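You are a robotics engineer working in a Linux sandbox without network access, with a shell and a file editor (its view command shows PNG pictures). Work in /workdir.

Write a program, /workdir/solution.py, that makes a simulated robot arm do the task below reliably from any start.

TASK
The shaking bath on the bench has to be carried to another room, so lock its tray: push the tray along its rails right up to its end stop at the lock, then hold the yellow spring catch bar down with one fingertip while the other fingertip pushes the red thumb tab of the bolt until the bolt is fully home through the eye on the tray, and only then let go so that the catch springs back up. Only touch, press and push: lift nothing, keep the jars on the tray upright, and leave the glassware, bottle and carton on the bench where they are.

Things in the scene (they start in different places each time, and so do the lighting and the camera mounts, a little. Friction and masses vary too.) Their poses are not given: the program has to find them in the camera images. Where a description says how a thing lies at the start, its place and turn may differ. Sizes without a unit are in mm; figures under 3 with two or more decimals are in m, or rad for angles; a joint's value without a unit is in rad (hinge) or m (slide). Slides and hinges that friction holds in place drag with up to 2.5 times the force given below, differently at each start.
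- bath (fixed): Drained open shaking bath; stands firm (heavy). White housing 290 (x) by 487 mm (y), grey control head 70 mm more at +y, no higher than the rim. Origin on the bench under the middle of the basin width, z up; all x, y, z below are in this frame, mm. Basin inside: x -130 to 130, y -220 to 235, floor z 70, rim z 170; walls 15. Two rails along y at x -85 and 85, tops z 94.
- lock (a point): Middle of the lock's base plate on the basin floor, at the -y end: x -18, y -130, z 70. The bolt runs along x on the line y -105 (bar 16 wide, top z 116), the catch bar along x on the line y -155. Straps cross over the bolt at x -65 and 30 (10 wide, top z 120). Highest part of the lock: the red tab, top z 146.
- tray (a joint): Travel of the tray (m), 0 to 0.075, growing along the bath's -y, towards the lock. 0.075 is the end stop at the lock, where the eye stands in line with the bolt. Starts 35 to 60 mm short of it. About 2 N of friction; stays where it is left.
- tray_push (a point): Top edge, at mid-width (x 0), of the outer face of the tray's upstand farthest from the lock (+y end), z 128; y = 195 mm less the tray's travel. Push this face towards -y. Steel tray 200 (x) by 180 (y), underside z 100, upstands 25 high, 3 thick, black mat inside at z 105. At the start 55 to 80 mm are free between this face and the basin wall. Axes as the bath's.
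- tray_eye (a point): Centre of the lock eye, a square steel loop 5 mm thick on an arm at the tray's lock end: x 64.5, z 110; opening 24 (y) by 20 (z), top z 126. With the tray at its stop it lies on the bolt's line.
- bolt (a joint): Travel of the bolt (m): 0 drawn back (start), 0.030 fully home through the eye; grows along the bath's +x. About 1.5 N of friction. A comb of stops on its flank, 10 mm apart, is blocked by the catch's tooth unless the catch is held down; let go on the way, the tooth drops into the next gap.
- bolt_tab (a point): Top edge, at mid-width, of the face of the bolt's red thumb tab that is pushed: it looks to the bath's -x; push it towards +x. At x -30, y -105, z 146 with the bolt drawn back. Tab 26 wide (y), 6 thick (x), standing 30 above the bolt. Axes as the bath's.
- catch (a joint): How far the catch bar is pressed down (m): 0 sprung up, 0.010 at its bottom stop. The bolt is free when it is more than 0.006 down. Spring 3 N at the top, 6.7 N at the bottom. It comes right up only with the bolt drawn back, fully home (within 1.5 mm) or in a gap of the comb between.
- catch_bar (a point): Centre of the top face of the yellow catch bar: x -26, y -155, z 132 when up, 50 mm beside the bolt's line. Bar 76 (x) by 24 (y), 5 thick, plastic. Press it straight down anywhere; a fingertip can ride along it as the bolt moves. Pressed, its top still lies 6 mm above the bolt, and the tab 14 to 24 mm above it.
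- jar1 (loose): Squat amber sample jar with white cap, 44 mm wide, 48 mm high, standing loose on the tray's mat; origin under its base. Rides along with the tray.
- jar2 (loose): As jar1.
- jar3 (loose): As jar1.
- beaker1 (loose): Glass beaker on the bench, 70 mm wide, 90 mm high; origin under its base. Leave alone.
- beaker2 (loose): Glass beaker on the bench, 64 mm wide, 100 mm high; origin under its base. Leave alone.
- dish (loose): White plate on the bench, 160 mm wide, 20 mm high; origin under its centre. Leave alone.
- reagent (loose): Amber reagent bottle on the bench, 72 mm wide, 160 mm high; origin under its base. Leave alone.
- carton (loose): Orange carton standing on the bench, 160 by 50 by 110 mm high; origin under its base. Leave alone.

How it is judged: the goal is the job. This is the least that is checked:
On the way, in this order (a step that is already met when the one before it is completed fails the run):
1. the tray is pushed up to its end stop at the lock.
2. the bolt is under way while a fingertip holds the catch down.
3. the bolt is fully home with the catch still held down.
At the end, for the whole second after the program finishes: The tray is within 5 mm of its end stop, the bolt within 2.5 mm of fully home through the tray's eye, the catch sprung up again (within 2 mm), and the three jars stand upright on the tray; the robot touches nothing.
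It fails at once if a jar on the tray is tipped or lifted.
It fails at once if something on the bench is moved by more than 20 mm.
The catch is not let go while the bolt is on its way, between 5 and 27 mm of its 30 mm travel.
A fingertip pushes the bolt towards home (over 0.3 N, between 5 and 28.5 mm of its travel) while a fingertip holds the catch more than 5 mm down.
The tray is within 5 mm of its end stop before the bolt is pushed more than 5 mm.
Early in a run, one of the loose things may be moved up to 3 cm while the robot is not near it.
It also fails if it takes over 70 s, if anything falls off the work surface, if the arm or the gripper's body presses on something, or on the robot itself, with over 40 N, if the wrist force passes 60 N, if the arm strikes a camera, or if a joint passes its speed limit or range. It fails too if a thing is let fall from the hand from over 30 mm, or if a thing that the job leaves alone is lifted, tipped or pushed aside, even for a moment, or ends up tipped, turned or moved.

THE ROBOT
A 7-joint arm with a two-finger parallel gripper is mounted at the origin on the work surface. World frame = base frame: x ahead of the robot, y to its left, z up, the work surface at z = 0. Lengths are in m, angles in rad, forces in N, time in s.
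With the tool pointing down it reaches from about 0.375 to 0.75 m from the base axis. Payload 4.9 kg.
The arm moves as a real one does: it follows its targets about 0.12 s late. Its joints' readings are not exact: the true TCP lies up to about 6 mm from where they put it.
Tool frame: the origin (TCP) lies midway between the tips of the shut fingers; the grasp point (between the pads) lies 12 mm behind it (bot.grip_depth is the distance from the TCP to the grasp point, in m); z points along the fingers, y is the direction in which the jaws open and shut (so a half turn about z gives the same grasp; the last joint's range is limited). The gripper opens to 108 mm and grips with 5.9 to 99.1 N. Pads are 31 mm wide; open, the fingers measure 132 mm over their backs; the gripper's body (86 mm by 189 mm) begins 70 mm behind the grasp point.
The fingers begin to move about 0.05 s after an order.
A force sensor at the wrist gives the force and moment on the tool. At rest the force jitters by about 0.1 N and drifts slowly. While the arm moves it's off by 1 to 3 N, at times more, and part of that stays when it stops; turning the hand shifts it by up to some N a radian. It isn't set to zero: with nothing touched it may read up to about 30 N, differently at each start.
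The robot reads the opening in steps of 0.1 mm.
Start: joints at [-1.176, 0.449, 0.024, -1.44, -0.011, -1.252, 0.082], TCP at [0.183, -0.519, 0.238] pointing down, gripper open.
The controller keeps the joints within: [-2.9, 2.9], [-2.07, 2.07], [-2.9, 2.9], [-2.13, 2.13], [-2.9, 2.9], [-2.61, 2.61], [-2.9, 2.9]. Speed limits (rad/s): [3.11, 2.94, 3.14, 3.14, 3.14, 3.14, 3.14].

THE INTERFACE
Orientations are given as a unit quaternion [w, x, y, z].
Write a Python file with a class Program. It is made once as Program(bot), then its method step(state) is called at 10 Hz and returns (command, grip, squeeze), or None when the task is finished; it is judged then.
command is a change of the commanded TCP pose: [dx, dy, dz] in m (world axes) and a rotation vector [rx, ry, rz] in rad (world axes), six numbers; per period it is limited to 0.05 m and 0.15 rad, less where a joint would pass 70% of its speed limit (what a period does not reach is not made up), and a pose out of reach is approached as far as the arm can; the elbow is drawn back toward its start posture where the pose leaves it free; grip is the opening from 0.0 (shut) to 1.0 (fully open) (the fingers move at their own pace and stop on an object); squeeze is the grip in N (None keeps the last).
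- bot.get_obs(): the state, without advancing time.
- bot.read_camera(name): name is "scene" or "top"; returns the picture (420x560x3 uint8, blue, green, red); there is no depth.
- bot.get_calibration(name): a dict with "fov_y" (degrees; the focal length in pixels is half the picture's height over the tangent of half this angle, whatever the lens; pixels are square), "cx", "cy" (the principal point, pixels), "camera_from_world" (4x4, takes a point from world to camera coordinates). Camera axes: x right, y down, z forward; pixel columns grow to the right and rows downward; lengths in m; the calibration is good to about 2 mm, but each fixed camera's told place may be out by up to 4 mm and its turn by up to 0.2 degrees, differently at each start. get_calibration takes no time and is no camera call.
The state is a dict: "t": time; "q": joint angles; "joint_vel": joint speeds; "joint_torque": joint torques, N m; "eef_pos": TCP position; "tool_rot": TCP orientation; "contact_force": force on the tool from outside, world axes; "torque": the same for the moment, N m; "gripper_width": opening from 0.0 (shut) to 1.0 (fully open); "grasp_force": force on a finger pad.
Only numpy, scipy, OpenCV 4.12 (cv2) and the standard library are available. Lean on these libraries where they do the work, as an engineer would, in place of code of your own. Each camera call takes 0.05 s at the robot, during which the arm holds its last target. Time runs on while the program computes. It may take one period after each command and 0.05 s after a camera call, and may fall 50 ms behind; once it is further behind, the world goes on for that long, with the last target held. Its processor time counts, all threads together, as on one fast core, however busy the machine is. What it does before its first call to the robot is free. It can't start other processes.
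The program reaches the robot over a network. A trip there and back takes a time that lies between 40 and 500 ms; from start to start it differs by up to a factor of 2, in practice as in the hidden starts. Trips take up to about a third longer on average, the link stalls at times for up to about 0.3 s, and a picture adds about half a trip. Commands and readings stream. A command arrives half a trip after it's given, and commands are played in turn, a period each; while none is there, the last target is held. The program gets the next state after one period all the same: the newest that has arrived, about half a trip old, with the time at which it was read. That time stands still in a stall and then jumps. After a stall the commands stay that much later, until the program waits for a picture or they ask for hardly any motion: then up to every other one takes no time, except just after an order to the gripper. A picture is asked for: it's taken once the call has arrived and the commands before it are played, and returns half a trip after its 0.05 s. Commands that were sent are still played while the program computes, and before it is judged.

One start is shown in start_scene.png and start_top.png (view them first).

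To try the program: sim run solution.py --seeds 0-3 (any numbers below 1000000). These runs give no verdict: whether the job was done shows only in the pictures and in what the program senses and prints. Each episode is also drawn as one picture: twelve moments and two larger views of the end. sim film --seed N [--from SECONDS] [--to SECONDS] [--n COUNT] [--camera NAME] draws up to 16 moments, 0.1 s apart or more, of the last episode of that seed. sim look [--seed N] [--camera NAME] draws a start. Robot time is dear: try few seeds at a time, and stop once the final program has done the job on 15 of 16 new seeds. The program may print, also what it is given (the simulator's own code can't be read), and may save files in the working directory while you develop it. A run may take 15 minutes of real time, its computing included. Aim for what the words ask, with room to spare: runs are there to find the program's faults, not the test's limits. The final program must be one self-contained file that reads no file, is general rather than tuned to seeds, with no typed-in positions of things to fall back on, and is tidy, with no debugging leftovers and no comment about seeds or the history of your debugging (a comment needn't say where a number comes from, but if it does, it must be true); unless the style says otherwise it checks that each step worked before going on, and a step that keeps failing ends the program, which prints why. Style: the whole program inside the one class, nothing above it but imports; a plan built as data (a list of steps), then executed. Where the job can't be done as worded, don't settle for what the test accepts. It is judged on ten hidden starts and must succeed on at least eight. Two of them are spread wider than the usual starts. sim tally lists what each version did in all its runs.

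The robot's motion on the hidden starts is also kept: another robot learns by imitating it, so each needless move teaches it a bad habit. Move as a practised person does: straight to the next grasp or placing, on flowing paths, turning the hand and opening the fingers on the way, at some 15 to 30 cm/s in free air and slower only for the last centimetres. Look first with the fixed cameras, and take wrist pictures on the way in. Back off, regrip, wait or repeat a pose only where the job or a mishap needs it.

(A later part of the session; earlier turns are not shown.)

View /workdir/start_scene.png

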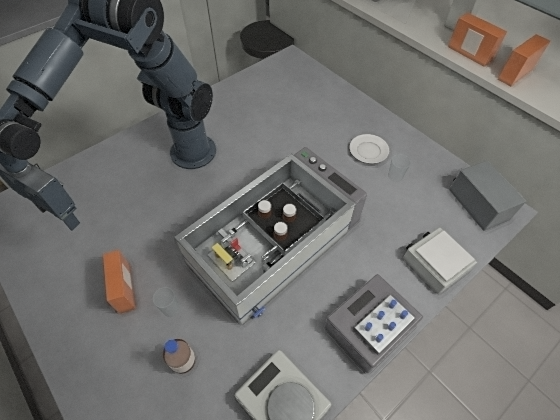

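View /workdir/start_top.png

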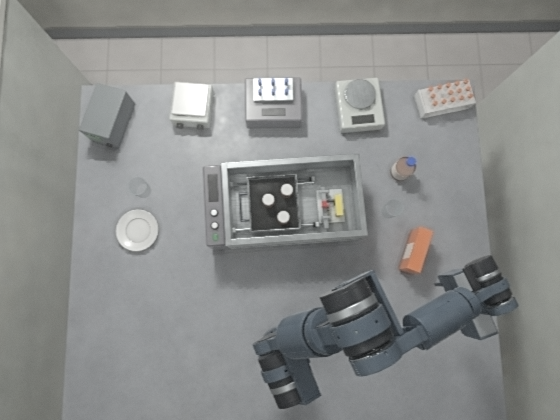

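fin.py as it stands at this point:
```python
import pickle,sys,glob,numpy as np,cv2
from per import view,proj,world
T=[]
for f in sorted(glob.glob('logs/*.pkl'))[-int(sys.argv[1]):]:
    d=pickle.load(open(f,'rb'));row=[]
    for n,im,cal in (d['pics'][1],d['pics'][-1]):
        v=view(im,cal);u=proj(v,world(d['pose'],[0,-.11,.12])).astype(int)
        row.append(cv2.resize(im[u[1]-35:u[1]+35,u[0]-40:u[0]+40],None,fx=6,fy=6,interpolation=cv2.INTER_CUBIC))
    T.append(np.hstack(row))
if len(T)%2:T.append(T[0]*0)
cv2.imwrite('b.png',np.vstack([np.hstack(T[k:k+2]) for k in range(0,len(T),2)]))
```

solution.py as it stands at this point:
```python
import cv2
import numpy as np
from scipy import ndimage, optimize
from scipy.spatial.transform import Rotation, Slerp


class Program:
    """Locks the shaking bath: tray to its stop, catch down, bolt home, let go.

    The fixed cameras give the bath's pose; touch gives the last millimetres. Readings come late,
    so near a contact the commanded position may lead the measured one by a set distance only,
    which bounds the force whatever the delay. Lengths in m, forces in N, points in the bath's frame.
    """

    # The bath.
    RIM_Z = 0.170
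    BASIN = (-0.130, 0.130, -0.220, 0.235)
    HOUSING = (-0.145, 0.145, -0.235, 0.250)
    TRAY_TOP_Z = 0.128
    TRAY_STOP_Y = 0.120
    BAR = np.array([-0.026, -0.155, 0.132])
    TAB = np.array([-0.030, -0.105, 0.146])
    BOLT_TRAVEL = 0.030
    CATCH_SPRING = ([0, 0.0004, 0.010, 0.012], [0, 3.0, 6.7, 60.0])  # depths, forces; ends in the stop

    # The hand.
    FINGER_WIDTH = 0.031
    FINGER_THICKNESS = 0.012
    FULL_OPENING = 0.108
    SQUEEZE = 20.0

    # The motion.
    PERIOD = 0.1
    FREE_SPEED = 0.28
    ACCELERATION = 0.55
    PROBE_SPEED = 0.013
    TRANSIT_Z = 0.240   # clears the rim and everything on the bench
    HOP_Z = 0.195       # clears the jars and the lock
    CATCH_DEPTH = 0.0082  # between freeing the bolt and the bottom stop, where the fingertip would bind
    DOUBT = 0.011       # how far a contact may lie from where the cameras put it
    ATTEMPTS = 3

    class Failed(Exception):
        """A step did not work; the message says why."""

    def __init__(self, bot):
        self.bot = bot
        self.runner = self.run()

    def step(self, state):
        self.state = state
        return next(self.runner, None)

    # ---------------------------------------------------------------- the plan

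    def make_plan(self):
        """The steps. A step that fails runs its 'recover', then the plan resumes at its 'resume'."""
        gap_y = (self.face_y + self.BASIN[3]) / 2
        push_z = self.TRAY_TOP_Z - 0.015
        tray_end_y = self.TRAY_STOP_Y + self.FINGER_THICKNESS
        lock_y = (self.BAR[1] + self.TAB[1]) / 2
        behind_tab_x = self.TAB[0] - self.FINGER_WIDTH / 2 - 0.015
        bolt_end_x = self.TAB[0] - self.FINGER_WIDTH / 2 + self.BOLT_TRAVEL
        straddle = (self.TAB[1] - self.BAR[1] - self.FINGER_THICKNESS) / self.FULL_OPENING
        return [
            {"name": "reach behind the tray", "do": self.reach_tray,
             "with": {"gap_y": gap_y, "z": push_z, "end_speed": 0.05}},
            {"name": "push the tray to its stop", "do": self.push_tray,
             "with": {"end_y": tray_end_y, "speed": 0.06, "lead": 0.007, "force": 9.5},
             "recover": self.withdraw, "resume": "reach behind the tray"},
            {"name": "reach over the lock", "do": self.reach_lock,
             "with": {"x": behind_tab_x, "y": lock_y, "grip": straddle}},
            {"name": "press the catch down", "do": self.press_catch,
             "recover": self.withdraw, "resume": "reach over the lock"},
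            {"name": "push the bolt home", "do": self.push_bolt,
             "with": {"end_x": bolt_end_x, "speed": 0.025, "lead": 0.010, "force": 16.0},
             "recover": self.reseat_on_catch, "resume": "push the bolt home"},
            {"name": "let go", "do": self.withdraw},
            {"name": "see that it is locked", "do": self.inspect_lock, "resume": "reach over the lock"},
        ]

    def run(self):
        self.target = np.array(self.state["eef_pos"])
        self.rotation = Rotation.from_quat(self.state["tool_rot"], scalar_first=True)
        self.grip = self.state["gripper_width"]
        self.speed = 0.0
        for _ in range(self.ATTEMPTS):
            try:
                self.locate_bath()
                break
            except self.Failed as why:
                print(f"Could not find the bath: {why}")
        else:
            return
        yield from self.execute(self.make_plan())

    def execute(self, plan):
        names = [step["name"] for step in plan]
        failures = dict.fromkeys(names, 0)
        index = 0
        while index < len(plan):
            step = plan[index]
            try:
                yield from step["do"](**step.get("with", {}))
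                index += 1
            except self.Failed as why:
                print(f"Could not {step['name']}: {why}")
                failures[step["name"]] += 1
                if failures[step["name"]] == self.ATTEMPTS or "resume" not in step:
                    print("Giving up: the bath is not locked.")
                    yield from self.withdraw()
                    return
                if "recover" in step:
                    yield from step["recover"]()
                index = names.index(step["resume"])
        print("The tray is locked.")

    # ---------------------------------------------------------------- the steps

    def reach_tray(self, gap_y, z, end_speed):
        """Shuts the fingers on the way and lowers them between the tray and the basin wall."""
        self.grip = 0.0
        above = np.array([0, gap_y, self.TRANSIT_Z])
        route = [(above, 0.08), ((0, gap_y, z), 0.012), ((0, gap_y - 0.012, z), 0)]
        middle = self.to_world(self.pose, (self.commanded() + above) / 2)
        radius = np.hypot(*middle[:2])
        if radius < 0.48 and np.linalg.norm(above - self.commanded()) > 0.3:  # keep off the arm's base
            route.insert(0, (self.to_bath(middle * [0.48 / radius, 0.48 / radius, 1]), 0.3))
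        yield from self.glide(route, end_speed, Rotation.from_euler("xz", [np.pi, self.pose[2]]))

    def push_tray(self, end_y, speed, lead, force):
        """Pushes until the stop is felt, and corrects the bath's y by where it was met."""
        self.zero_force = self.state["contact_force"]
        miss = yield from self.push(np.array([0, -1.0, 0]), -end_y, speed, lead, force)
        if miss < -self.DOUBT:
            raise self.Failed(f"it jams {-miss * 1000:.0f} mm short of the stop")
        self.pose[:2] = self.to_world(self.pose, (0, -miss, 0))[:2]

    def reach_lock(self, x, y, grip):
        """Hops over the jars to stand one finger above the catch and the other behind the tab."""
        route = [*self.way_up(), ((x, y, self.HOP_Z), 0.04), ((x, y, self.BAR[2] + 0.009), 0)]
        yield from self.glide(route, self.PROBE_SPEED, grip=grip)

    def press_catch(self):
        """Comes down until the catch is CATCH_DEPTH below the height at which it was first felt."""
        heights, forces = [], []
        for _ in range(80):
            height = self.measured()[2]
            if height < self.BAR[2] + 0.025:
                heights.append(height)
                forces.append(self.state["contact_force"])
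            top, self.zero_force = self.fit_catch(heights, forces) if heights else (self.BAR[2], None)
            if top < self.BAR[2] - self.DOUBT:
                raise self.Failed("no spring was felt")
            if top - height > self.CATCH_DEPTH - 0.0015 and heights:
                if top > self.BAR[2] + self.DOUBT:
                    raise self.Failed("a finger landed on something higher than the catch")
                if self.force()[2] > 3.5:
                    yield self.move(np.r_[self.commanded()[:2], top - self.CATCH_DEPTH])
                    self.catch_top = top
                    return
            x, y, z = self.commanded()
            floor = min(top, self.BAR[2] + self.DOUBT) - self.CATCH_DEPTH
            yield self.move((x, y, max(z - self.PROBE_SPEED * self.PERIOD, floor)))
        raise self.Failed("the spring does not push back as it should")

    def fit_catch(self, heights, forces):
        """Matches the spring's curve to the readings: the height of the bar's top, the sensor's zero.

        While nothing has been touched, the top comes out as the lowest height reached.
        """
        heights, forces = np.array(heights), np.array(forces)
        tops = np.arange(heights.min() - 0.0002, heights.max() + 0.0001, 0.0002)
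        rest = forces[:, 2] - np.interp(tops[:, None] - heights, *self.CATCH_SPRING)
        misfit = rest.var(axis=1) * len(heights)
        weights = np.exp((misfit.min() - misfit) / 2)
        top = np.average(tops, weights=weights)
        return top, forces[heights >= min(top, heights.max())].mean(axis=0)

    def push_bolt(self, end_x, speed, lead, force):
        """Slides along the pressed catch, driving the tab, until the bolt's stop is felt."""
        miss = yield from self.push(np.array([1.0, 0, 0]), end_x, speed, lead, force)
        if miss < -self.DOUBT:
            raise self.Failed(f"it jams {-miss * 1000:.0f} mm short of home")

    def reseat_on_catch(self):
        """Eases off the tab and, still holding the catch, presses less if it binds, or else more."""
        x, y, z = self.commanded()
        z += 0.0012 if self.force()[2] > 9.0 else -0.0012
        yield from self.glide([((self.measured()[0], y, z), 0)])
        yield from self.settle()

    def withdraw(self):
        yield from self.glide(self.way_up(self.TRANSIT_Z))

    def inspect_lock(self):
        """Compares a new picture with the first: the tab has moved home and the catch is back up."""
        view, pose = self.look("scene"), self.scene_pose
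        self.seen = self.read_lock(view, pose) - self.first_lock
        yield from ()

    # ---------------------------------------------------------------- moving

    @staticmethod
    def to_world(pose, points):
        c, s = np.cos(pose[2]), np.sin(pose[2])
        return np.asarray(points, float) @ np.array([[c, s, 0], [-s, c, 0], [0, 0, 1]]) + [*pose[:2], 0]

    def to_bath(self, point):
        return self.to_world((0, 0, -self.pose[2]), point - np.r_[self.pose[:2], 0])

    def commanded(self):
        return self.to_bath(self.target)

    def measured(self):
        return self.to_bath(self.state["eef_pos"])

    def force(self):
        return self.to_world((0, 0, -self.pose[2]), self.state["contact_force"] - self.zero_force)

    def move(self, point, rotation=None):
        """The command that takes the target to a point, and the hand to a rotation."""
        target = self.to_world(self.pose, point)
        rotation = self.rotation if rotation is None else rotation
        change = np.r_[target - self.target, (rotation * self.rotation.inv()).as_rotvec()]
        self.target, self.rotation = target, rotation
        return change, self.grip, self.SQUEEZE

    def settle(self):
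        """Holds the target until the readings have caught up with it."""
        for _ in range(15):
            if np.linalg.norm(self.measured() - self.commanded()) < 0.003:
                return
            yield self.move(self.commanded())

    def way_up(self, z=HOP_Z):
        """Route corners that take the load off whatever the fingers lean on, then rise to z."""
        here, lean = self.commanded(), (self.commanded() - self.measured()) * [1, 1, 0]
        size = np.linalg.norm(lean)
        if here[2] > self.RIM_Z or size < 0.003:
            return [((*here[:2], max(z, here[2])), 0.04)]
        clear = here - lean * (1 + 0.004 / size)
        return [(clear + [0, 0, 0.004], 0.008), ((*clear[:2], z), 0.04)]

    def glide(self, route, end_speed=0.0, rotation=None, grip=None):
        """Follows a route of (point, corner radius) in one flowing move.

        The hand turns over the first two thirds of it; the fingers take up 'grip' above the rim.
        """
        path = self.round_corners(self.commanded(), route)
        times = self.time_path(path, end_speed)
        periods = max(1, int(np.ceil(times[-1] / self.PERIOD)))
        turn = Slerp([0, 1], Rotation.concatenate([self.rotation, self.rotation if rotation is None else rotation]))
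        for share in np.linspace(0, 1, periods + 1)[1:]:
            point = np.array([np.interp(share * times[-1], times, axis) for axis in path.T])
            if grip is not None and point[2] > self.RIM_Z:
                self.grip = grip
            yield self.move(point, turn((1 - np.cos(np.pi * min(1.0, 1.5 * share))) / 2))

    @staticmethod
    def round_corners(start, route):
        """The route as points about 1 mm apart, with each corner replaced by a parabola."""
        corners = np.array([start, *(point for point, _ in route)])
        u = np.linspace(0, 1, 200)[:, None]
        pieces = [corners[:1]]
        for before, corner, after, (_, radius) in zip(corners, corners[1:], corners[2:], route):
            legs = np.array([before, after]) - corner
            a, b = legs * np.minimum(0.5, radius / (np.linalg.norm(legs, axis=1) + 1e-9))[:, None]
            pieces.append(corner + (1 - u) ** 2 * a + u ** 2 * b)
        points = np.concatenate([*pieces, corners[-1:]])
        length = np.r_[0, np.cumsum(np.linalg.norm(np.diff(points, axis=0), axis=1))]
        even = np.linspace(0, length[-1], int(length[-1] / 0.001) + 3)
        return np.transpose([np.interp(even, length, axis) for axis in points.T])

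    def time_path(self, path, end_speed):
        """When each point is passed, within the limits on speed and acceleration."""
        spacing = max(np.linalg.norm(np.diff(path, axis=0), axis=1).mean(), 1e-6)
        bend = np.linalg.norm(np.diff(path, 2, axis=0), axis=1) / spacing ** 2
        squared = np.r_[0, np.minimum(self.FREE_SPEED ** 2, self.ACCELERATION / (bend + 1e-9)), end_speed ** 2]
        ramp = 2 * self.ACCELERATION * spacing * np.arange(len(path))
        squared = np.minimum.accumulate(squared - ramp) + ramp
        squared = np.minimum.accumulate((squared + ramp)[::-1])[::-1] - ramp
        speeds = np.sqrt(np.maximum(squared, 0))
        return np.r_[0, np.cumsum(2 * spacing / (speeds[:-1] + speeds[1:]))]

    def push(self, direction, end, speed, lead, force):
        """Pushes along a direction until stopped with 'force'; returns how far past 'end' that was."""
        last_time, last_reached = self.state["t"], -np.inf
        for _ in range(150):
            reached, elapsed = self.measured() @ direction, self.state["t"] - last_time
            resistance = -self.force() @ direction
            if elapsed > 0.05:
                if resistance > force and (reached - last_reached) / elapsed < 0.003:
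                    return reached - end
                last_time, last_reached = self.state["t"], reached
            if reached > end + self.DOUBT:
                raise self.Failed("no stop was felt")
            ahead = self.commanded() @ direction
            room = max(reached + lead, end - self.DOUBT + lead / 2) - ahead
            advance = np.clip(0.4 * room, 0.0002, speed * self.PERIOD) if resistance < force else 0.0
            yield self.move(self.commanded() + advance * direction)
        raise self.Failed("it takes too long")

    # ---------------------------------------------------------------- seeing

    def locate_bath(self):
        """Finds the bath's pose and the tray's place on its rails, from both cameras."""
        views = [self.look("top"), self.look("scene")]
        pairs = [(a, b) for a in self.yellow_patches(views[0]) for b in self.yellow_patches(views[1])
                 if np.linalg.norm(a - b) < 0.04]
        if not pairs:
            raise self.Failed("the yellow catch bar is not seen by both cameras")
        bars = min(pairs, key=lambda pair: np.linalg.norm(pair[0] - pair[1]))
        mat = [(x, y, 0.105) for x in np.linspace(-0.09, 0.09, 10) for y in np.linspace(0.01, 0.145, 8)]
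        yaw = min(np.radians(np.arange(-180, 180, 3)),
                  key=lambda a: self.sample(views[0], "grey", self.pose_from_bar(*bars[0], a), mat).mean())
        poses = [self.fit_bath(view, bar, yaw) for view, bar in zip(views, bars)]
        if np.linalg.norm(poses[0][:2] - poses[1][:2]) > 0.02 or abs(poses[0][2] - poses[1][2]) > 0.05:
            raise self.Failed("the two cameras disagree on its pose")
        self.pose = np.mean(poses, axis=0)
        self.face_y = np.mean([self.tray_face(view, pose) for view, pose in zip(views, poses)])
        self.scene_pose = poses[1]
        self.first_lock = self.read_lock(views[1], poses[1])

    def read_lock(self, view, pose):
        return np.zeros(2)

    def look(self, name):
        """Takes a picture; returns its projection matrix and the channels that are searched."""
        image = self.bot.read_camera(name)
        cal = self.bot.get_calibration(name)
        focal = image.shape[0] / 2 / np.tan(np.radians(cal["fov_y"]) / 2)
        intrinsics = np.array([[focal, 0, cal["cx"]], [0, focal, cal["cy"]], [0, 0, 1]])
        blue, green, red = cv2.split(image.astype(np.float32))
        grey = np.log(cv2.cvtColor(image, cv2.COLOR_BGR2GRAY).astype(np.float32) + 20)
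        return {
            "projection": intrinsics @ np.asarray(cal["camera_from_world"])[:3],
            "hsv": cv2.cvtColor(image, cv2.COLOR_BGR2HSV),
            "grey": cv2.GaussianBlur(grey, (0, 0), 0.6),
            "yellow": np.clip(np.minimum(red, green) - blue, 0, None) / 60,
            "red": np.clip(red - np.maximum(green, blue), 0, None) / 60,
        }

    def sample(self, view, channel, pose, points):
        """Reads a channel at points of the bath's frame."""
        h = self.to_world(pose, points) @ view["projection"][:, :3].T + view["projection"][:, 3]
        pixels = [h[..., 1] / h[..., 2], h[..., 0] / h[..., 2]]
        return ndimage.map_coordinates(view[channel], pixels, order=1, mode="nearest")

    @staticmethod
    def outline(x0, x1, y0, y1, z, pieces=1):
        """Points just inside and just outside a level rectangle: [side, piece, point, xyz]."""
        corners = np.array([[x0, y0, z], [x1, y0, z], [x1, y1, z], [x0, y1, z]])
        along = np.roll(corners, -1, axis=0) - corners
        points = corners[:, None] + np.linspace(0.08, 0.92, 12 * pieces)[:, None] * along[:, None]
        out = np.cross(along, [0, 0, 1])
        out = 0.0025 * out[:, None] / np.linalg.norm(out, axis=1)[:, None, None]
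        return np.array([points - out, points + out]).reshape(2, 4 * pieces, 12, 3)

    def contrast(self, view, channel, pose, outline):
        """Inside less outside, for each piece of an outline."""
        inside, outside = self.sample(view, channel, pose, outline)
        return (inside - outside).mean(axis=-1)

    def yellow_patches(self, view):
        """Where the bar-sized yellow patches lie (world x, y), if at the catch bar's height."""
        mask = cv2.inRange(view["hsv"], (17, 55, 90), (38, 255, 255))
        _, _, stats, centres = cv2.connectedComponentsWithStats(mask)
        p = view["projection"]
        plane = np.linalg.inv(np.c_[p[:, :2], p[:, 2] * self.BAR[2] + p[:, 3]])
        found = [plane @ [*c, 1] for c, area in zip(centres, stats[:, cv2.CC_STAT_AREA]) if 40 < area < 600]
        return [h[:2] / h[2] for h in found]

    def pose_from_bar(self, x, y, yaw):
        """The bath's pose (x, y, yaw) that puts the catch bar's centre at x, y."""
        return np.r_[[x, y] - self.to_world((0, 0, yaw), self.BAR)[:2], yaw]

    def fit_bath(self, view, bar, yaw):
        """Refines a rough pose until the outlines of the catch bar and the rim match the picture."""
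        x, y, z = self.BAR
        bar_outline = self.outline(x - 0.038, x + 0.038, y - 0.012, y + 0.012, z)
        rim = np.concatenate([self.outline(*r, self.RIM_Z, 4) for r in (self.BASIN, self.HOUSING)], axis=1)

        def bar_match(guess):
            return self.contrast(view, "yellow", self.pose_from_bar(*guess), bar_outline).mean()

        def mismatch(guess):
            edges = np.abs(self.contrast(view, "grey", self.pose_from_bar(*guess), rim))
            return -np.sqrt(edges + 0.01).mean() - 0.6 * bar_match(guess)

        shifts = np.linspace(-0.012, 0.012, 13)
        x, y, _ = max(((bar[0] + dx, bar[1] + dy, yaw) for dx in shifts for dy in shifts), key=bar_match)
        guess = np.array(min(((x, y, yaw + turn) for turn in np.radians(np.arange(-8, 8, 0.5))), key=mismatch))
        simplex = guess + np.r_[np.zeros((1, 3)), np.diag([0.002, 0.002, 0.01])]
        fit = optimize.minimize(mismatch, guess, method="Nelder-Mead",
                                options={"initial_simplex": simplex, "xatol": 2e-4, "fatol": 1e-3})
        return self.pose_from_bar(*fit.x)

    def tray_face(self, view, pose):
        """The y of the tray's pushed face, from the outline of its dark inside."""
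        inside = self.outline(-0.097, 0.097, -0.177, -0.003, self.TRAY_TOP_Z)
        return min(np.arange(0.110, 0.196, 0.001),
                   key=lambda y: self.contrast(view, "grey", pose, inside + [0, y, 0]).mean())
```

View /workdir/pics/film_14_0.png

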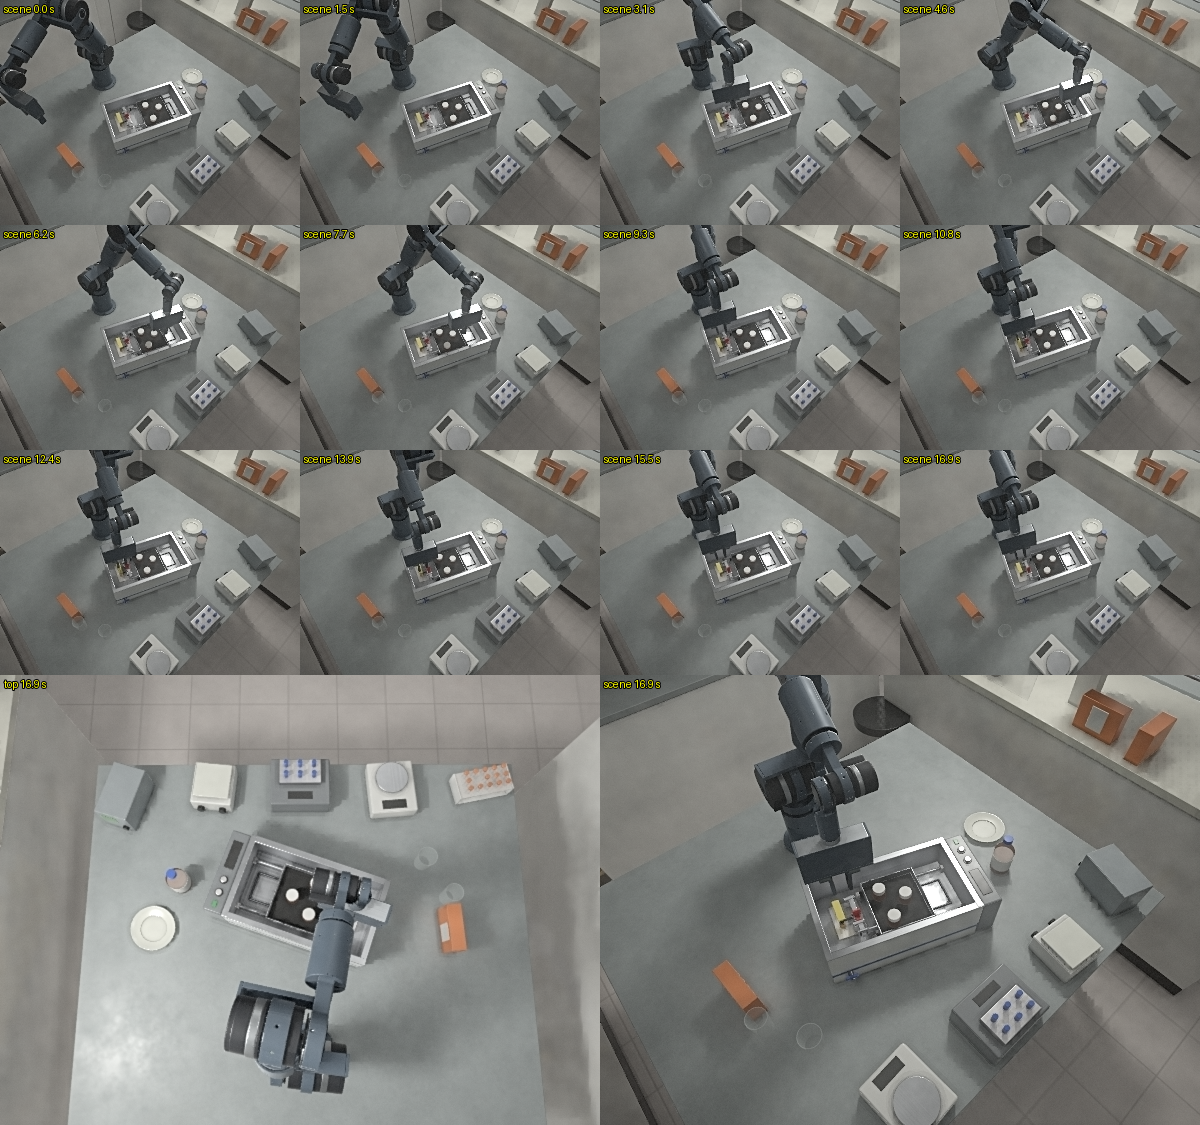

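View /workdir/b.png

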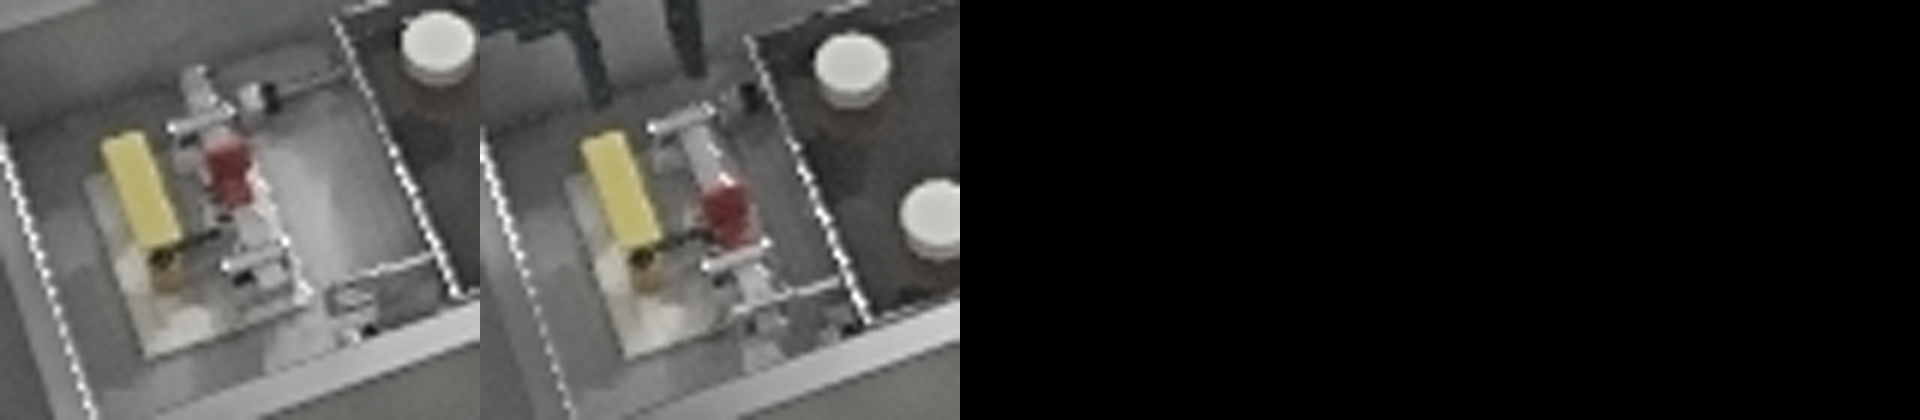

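```bash
cd /workdir; python3 - <<'E'
s=open('solution.py').read()
def rep(a,b):
    global s
    assert s.count(a)==1,a
    s=s.replace(a,b)
rep('''        view, pose = self.look("scene"), self.scene_pose
        self.seen = self.read_lock(view, pose) - self.first_lock
        yield from ()
''','''        travel, rise = self.seen = self.read_lock(self.look("scene")) - self.first_lock
        yield from ()
''')
rep('''    def read_lock(self, view, pose):
        return np.zeros(2)
''','''    def read_lock(self, view):
        """The x of the tab's top edge and the height of the catch bar, as the scene camera sees them."""
        xs = self.TAB[0] + np.arange(-0.015, 0.046, 0.0005)
        edges = [[(x, self.TAB[1] + dy, self.TAB[2]) for dy in np.linspace(-0.008, 0.008, 9)] for x in xs]
        redness = self.sample(view, "red", self.scene_pose, edges).mean(axis=1)
        tab_x = xs[np.argmax(redness > redness.max() / 2)]
        bar_z = max(self.BAR[2] + np.arange(-0.015, 0.010, 0.0005),
                    key=lambda z: self.contrast(view, "yellow", self.scene_pose, self.bar_outline(z)).mean())
        return np.array([tab_x, bar_z])

    def bar_outline(self, z):
        x, y, _ = self.BAR
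        return self.outline(x - 0.038, x + 0.038, y - 0.012, y + 0.012, z)
''')
rep('self.read_lock(views[1], poses[1])','self.read_lock(views[1])')
rep('''        x, y, z = self.BAR
        bar_outline = self.outline(x - 0.038, x + 0.038, y - 0.012, y + 0.012, z)
''','''        bar_outline = self.bar_outline(self.BAR[2])
''')
rep('''{"end_y": tray_end_y, "speed": 0.06, "lead": 0.007, "force": 9.5}''','''{"end_y": tray_end_y, "speed": 0.06, "lead": 0.008, "force": 9.5}''')
rep('''"speed": 0.025, "lead": 0.010, "force": 16.0}''','''"speed": 0.025, "lead": 0.008, "far_lead": 0.012, "force": 13.5}''')
rep('def push_tray(self, end_y, speed, lead, force):','def push_tray(self, end_y, **limits):')
rep('-end_y, speed, lead, force)','-end_y, **limits)')
rep('def push_bolt(self, end_x, speed, lead, force):','def push_bolt(self, end_x, **limits):')
rep('0]), end_x, speed, lead, force)','0]), end_x, **limits)')
rep('''speed, lead, force):
        """Pushes along a direction until stopped with 'force'; returns how far past 'end' that was."""''','''speed, lead, force, far_lead=np.inf):
        """Pushes along a direction until stopped with 'force'; returns how far past 'end' that was.

        The target leads the hand by 'lead' where the stop may be, and by up to 'far_lead' before that.
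        """''')
rep('''            room = max(reached + lead, end - self.DOUBT + lead / 2) - ahead
''','''            room = np.clip(end - self.DOUBT + lead / 2, reached + lead, reached + far_lead) - ahead
''')
open('solution.py','w').write(s)
E
cat > summ.py <<'E'
import pickle,sys,glob,numpy as np
for f in sorted(glob.glob('logs/*.pkl'))[-int(sys.argv[1]):]:
    d=pickle.load(open(f,'rb'));p=d['pose'];c,s=np.cos(p[2]),np.sin(p[2]);R=np.array([[c,-s,0],[s,c,0],[0,0,1]]);o=np.r_[p[:2],0]
    L=d['log'];tag=np.array([l[0] for l in L]);T=np.array([(l[2]-o)@R for l in L])*1e3;P=np.array([(l[1]['eef_pos']-o)@R for l in L])*1e3
    F=np.array([(l[1]['contact_force']-L[0][1]['contact_force'])@R for l in L]);Q=np.array([l[1]['q'] for l in L])
    lag=min(range(15),key=lambda k:np.abs(T[10:25]-P[10+k:25+k]).sum())
    i=np.where(tag=='push_tray')[0];j=np.where(tag=='push_bolt')[0];k=np.where(tag=='press_catch')[0];m=j[len(j)//2:-3]
    print(f[-10:-4],'pose',np.round([p[0],p[1],np.degrees(p[2])],2),'lag',lag,'n',len(i),len(k),len(j),'| tray miss %.1f F %.1f'%(P[i[-1]+1,1]-132,F[i[-1]:i[-1]+12,1].max()),
     '| top %.1f depth %.1f..%.1f'%(d['top']*1e3,d['top']*1e3-P[j[lag+2:],2].max(),d['top']*1e3-P[j[0]:j[-1]+8,2].min()),'Fz0 %.1f run'%(F[j[1],2]-F[k[lag+2],2]),(np.median(F[m],0)-F[k[lag+2]]).round(1),'bolt miss %.1f'%(P[j[-1]+1,0]+15.5),'seen',(d['seen']*1e3).round(1),'q4 %.2f'%np.abs(Q[:,3]).max(),'q6 %.2f'%np.abs(Q[:,5]).max())
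E
cat solution.py logtail.py > dev.py; sim run dev.py --seeds 1-5; python3 summ.py 5; python3 fin.py 5
```

View /workdir/b.png

```text
seed 1: ran (16.98 s, 0.06 s of it while the program computed)
  peaks (forces smoothed over 0.04 s; joint_speed as a share of its limit): {'wrist_N': 24.02, 'joint_speed': 0.16}
  printed:
    The tray is locked.
    log 1799214526526627353
seed 2: ran (17.54 s, 0.06 s of it while the program computed)
  peaks (forces smoothed over 0.04 s; joint_speed as a share of its limit): {'wrist_N': 30.46, 'joint_speed': 0.18}
  printed:
    The tray is locked.
    log 1799214528447418332
seed 3: ran (17.38 s, 0.07 s of it while the program computed)
  peaks (forces smoothed over 0.04 s; joint_speed as a share of its limit): {'wrist_N': 23.88, 'joint_speed': 0.18}
  printed:
    The tray is locked.
    log 1799214528047396133
seed 4: ran (18.6 s, 0.07 s of it while the program computed)
  peaks (forces smoothed over 0.04 s; joint_speed as a share of its limit): {'wrist_N': 28.56, 'joint_speed': 0.24}
  printed:
    The tray is locked.
    log 1799214528400195440
seed 5: ran (17.08 s, 0.06 s of it while the program computed)
  peaks (forces smoothed over 0.04 s; joint_speed as a share of its limit): {'wrist_N': 27.08, 'joint_speed': 0.21}
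  printed:
    The tray is locked.
    log 1799214544800375843
seed 1 drawn, picture: /workdir/pics/film_19_1.png
seed 2 drawn, picture: /workdir/pics/film_19_2.png
seed 3 drawn, picture: /workdir/pics/film_19_3.png
seed 4 drawn, picture: /workdir/pics/film_19_4.png
seed 5 drawn, picture: /workdir/pics/film_19_5.png
5 run
627353 pose [ 6.100e-01 -1.000e-02  1.768e+01] lag 3 n 22 19 33 | tray miss -4.6 F 18.3 | top 128.7 depth 8.3..8.5 Fz0 4.9 run [-8.1  0.6  6.4] bolt miss -3.9 seen [29.5  0. ] q4 1.76 q6 1.36
396133 pose [ 0.51 -0.13  3.48] lag 4 n 20 19 41 | tray miss 0.8 F 22.4 | top 129.9 depth 8.3..8.5 Fz0 5.0 run [-7.3  0.1  5.7] bolt miss -1.9 seen [30. -1.] q4 1.82 q6 1.25
195440 pose [  0.59   0.08 -16.85] lag 4 n 26 21 37 | tray miss -0.7 F 21.8 | top 129.5 depth 8.5..8.7 Fz0 5.2 run [-7.9  0.   6.6] bolt miss -0.5 seen [29.   1.5] q4 1.76 q6 1.45
418332 pose [  0.52   0.07 -16.4 ] lag 4 n 24 18 32 | tray miss -5.2 F 18.3 | top 130.3 depth 8.5..8.6 Fz0 5.4 run [-7.4 -0.7  6.8] bolt miss -6.6 seen [30.  0.] q4 1.94 q6 1.32
375843 pose [ 0.55  0.15 -8.92] lag 3 n 21 18 31 | tray miss -1.6 F 18.5 | top 129.7 depth 8.4..8.7 Fz0 4.9 run [-8.4  0.2  7. ] bolt miss -3.3 seen [30.  -0.5] q4 1.83 q6 1.40
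```

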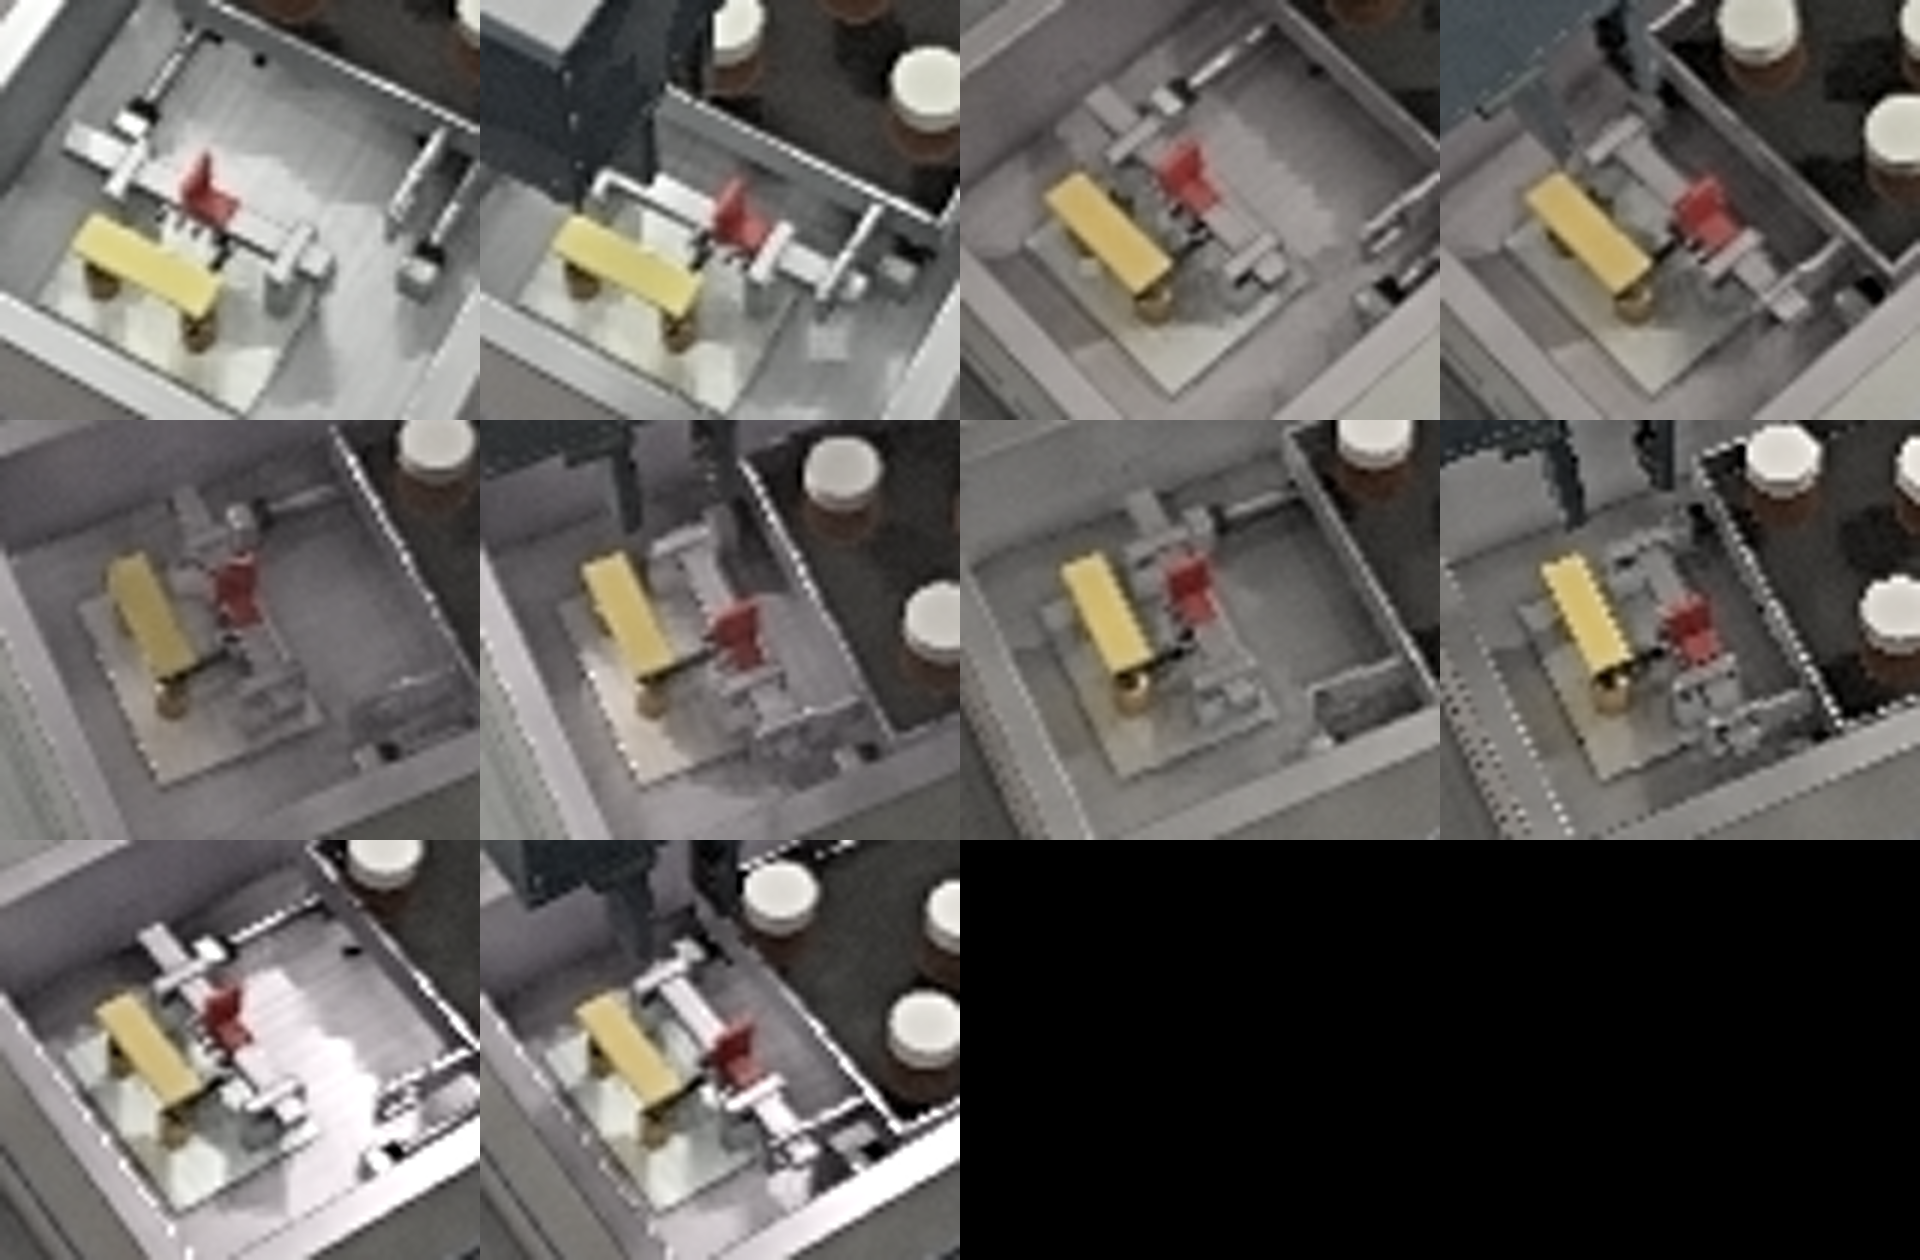

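```bash
cd /workdir; python3 - <<'E'
import pickle,glob,numpy as np
A=[]
for f in sorted(glob.glob('logs/*.pkl'))[1:]:
    d=pickle.load(open(f,'rb'));L=d['log'];tag=np.array([l[0] for l in L])
    P=np.array([l[1]['eef_pos'] for l in L]);Q=np.array([l[1]['q'] for l in L]);F=np.array([l[1]['contact_force']-L[0][1]['contact_force'] for l in L]);n=np.linalg.norm(F,axis=1)
    r=np.hypot(P[:,0],P[:,1]);k=np.abs(Q[:,3]).argmax()
    i=np.where(tag=='push_tray')[0][0];j=np.where(tag=='reach_lock')[0]
    print('face %.3f'%d['face'],'F approach %.1f hop %.1f'%(n[:i+4].max(),n[j[0]+9:j[-1]+6].max()),'r %.3f z %.3f'%(r[k],P[k,2]),Q[k].round(2),'rmax %.3f'%r.max())
    A+=list(np.c_[r,P[:,2],Q[:,3]])
A=np.array(A);X=lambda r,z:np.c_[r*0+1,r*r,r,z,z*z]
c=np.linalg.lstsq(X(A[:,0],A[:,1]),np.cos(A[:,2]),rcond=None)[0];print(np.abs(X(A[:,0],A[:,1])@c-np.cos(A[:,2])).max())
for z in(.12,.195,.24):
    r=np.arange(.32,.42,.01);print(z,np.arccos(X(r,r*0+z)@c).round(2))
E
```

```text
face 0.160 F approach 2.6 hop 2.1 r 0.409 z 0.123 [-0.08  0.34 -0.12 -1.99  0.05 -0.81  0.11] rmax 0.591
face 0.171 F approach 3.4 hop 2.3 r 0.462 z 0.240 [-0.54  0.22  0.28 -1.76 -0.07 -1.16 -0.14] rmax 0.650
face 0.176 F approach 2.6 hop 2.2 r 0.504 z 0.115 [ 0.05  0.45  0.23 -1.82 -0.13 -0.88  0.28] rmax 0.564
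face 0.164 F approach 3.5 hop 2.4 r 0.452 z 0.240 [-0.59  0.22  0.17 -1.76 -0.04 -1.16  0.33] rmax 0.703
face 0.164 F approach 2.7 hop 2.2 r 0.431 z 0.123 [ 0.05  0.38 -0.09 -1.94  0.05 -0.83  0.23] rmax 0.635
face 0.176 F approach 2.8 hop 2.5 r 0.472 z 0.122 [ 0.19  0.44 -0.05 -1.83  0.03 -0.87  0.29] rmax 0.684
0.08296656878156604
0.12 [2.22 2.19 2.17 2.15 2.12 2.1  2.07 2.05 2.02 2.  ]
0.195 [2.11 2.08 2.06 2.04 2.02 1.99 1.97 1.95 1.92 1.9 ]
0.24 [2.07 2.05 2.02 2.   1.98 1.96 1.93 1.91 1.89 1.86]
```

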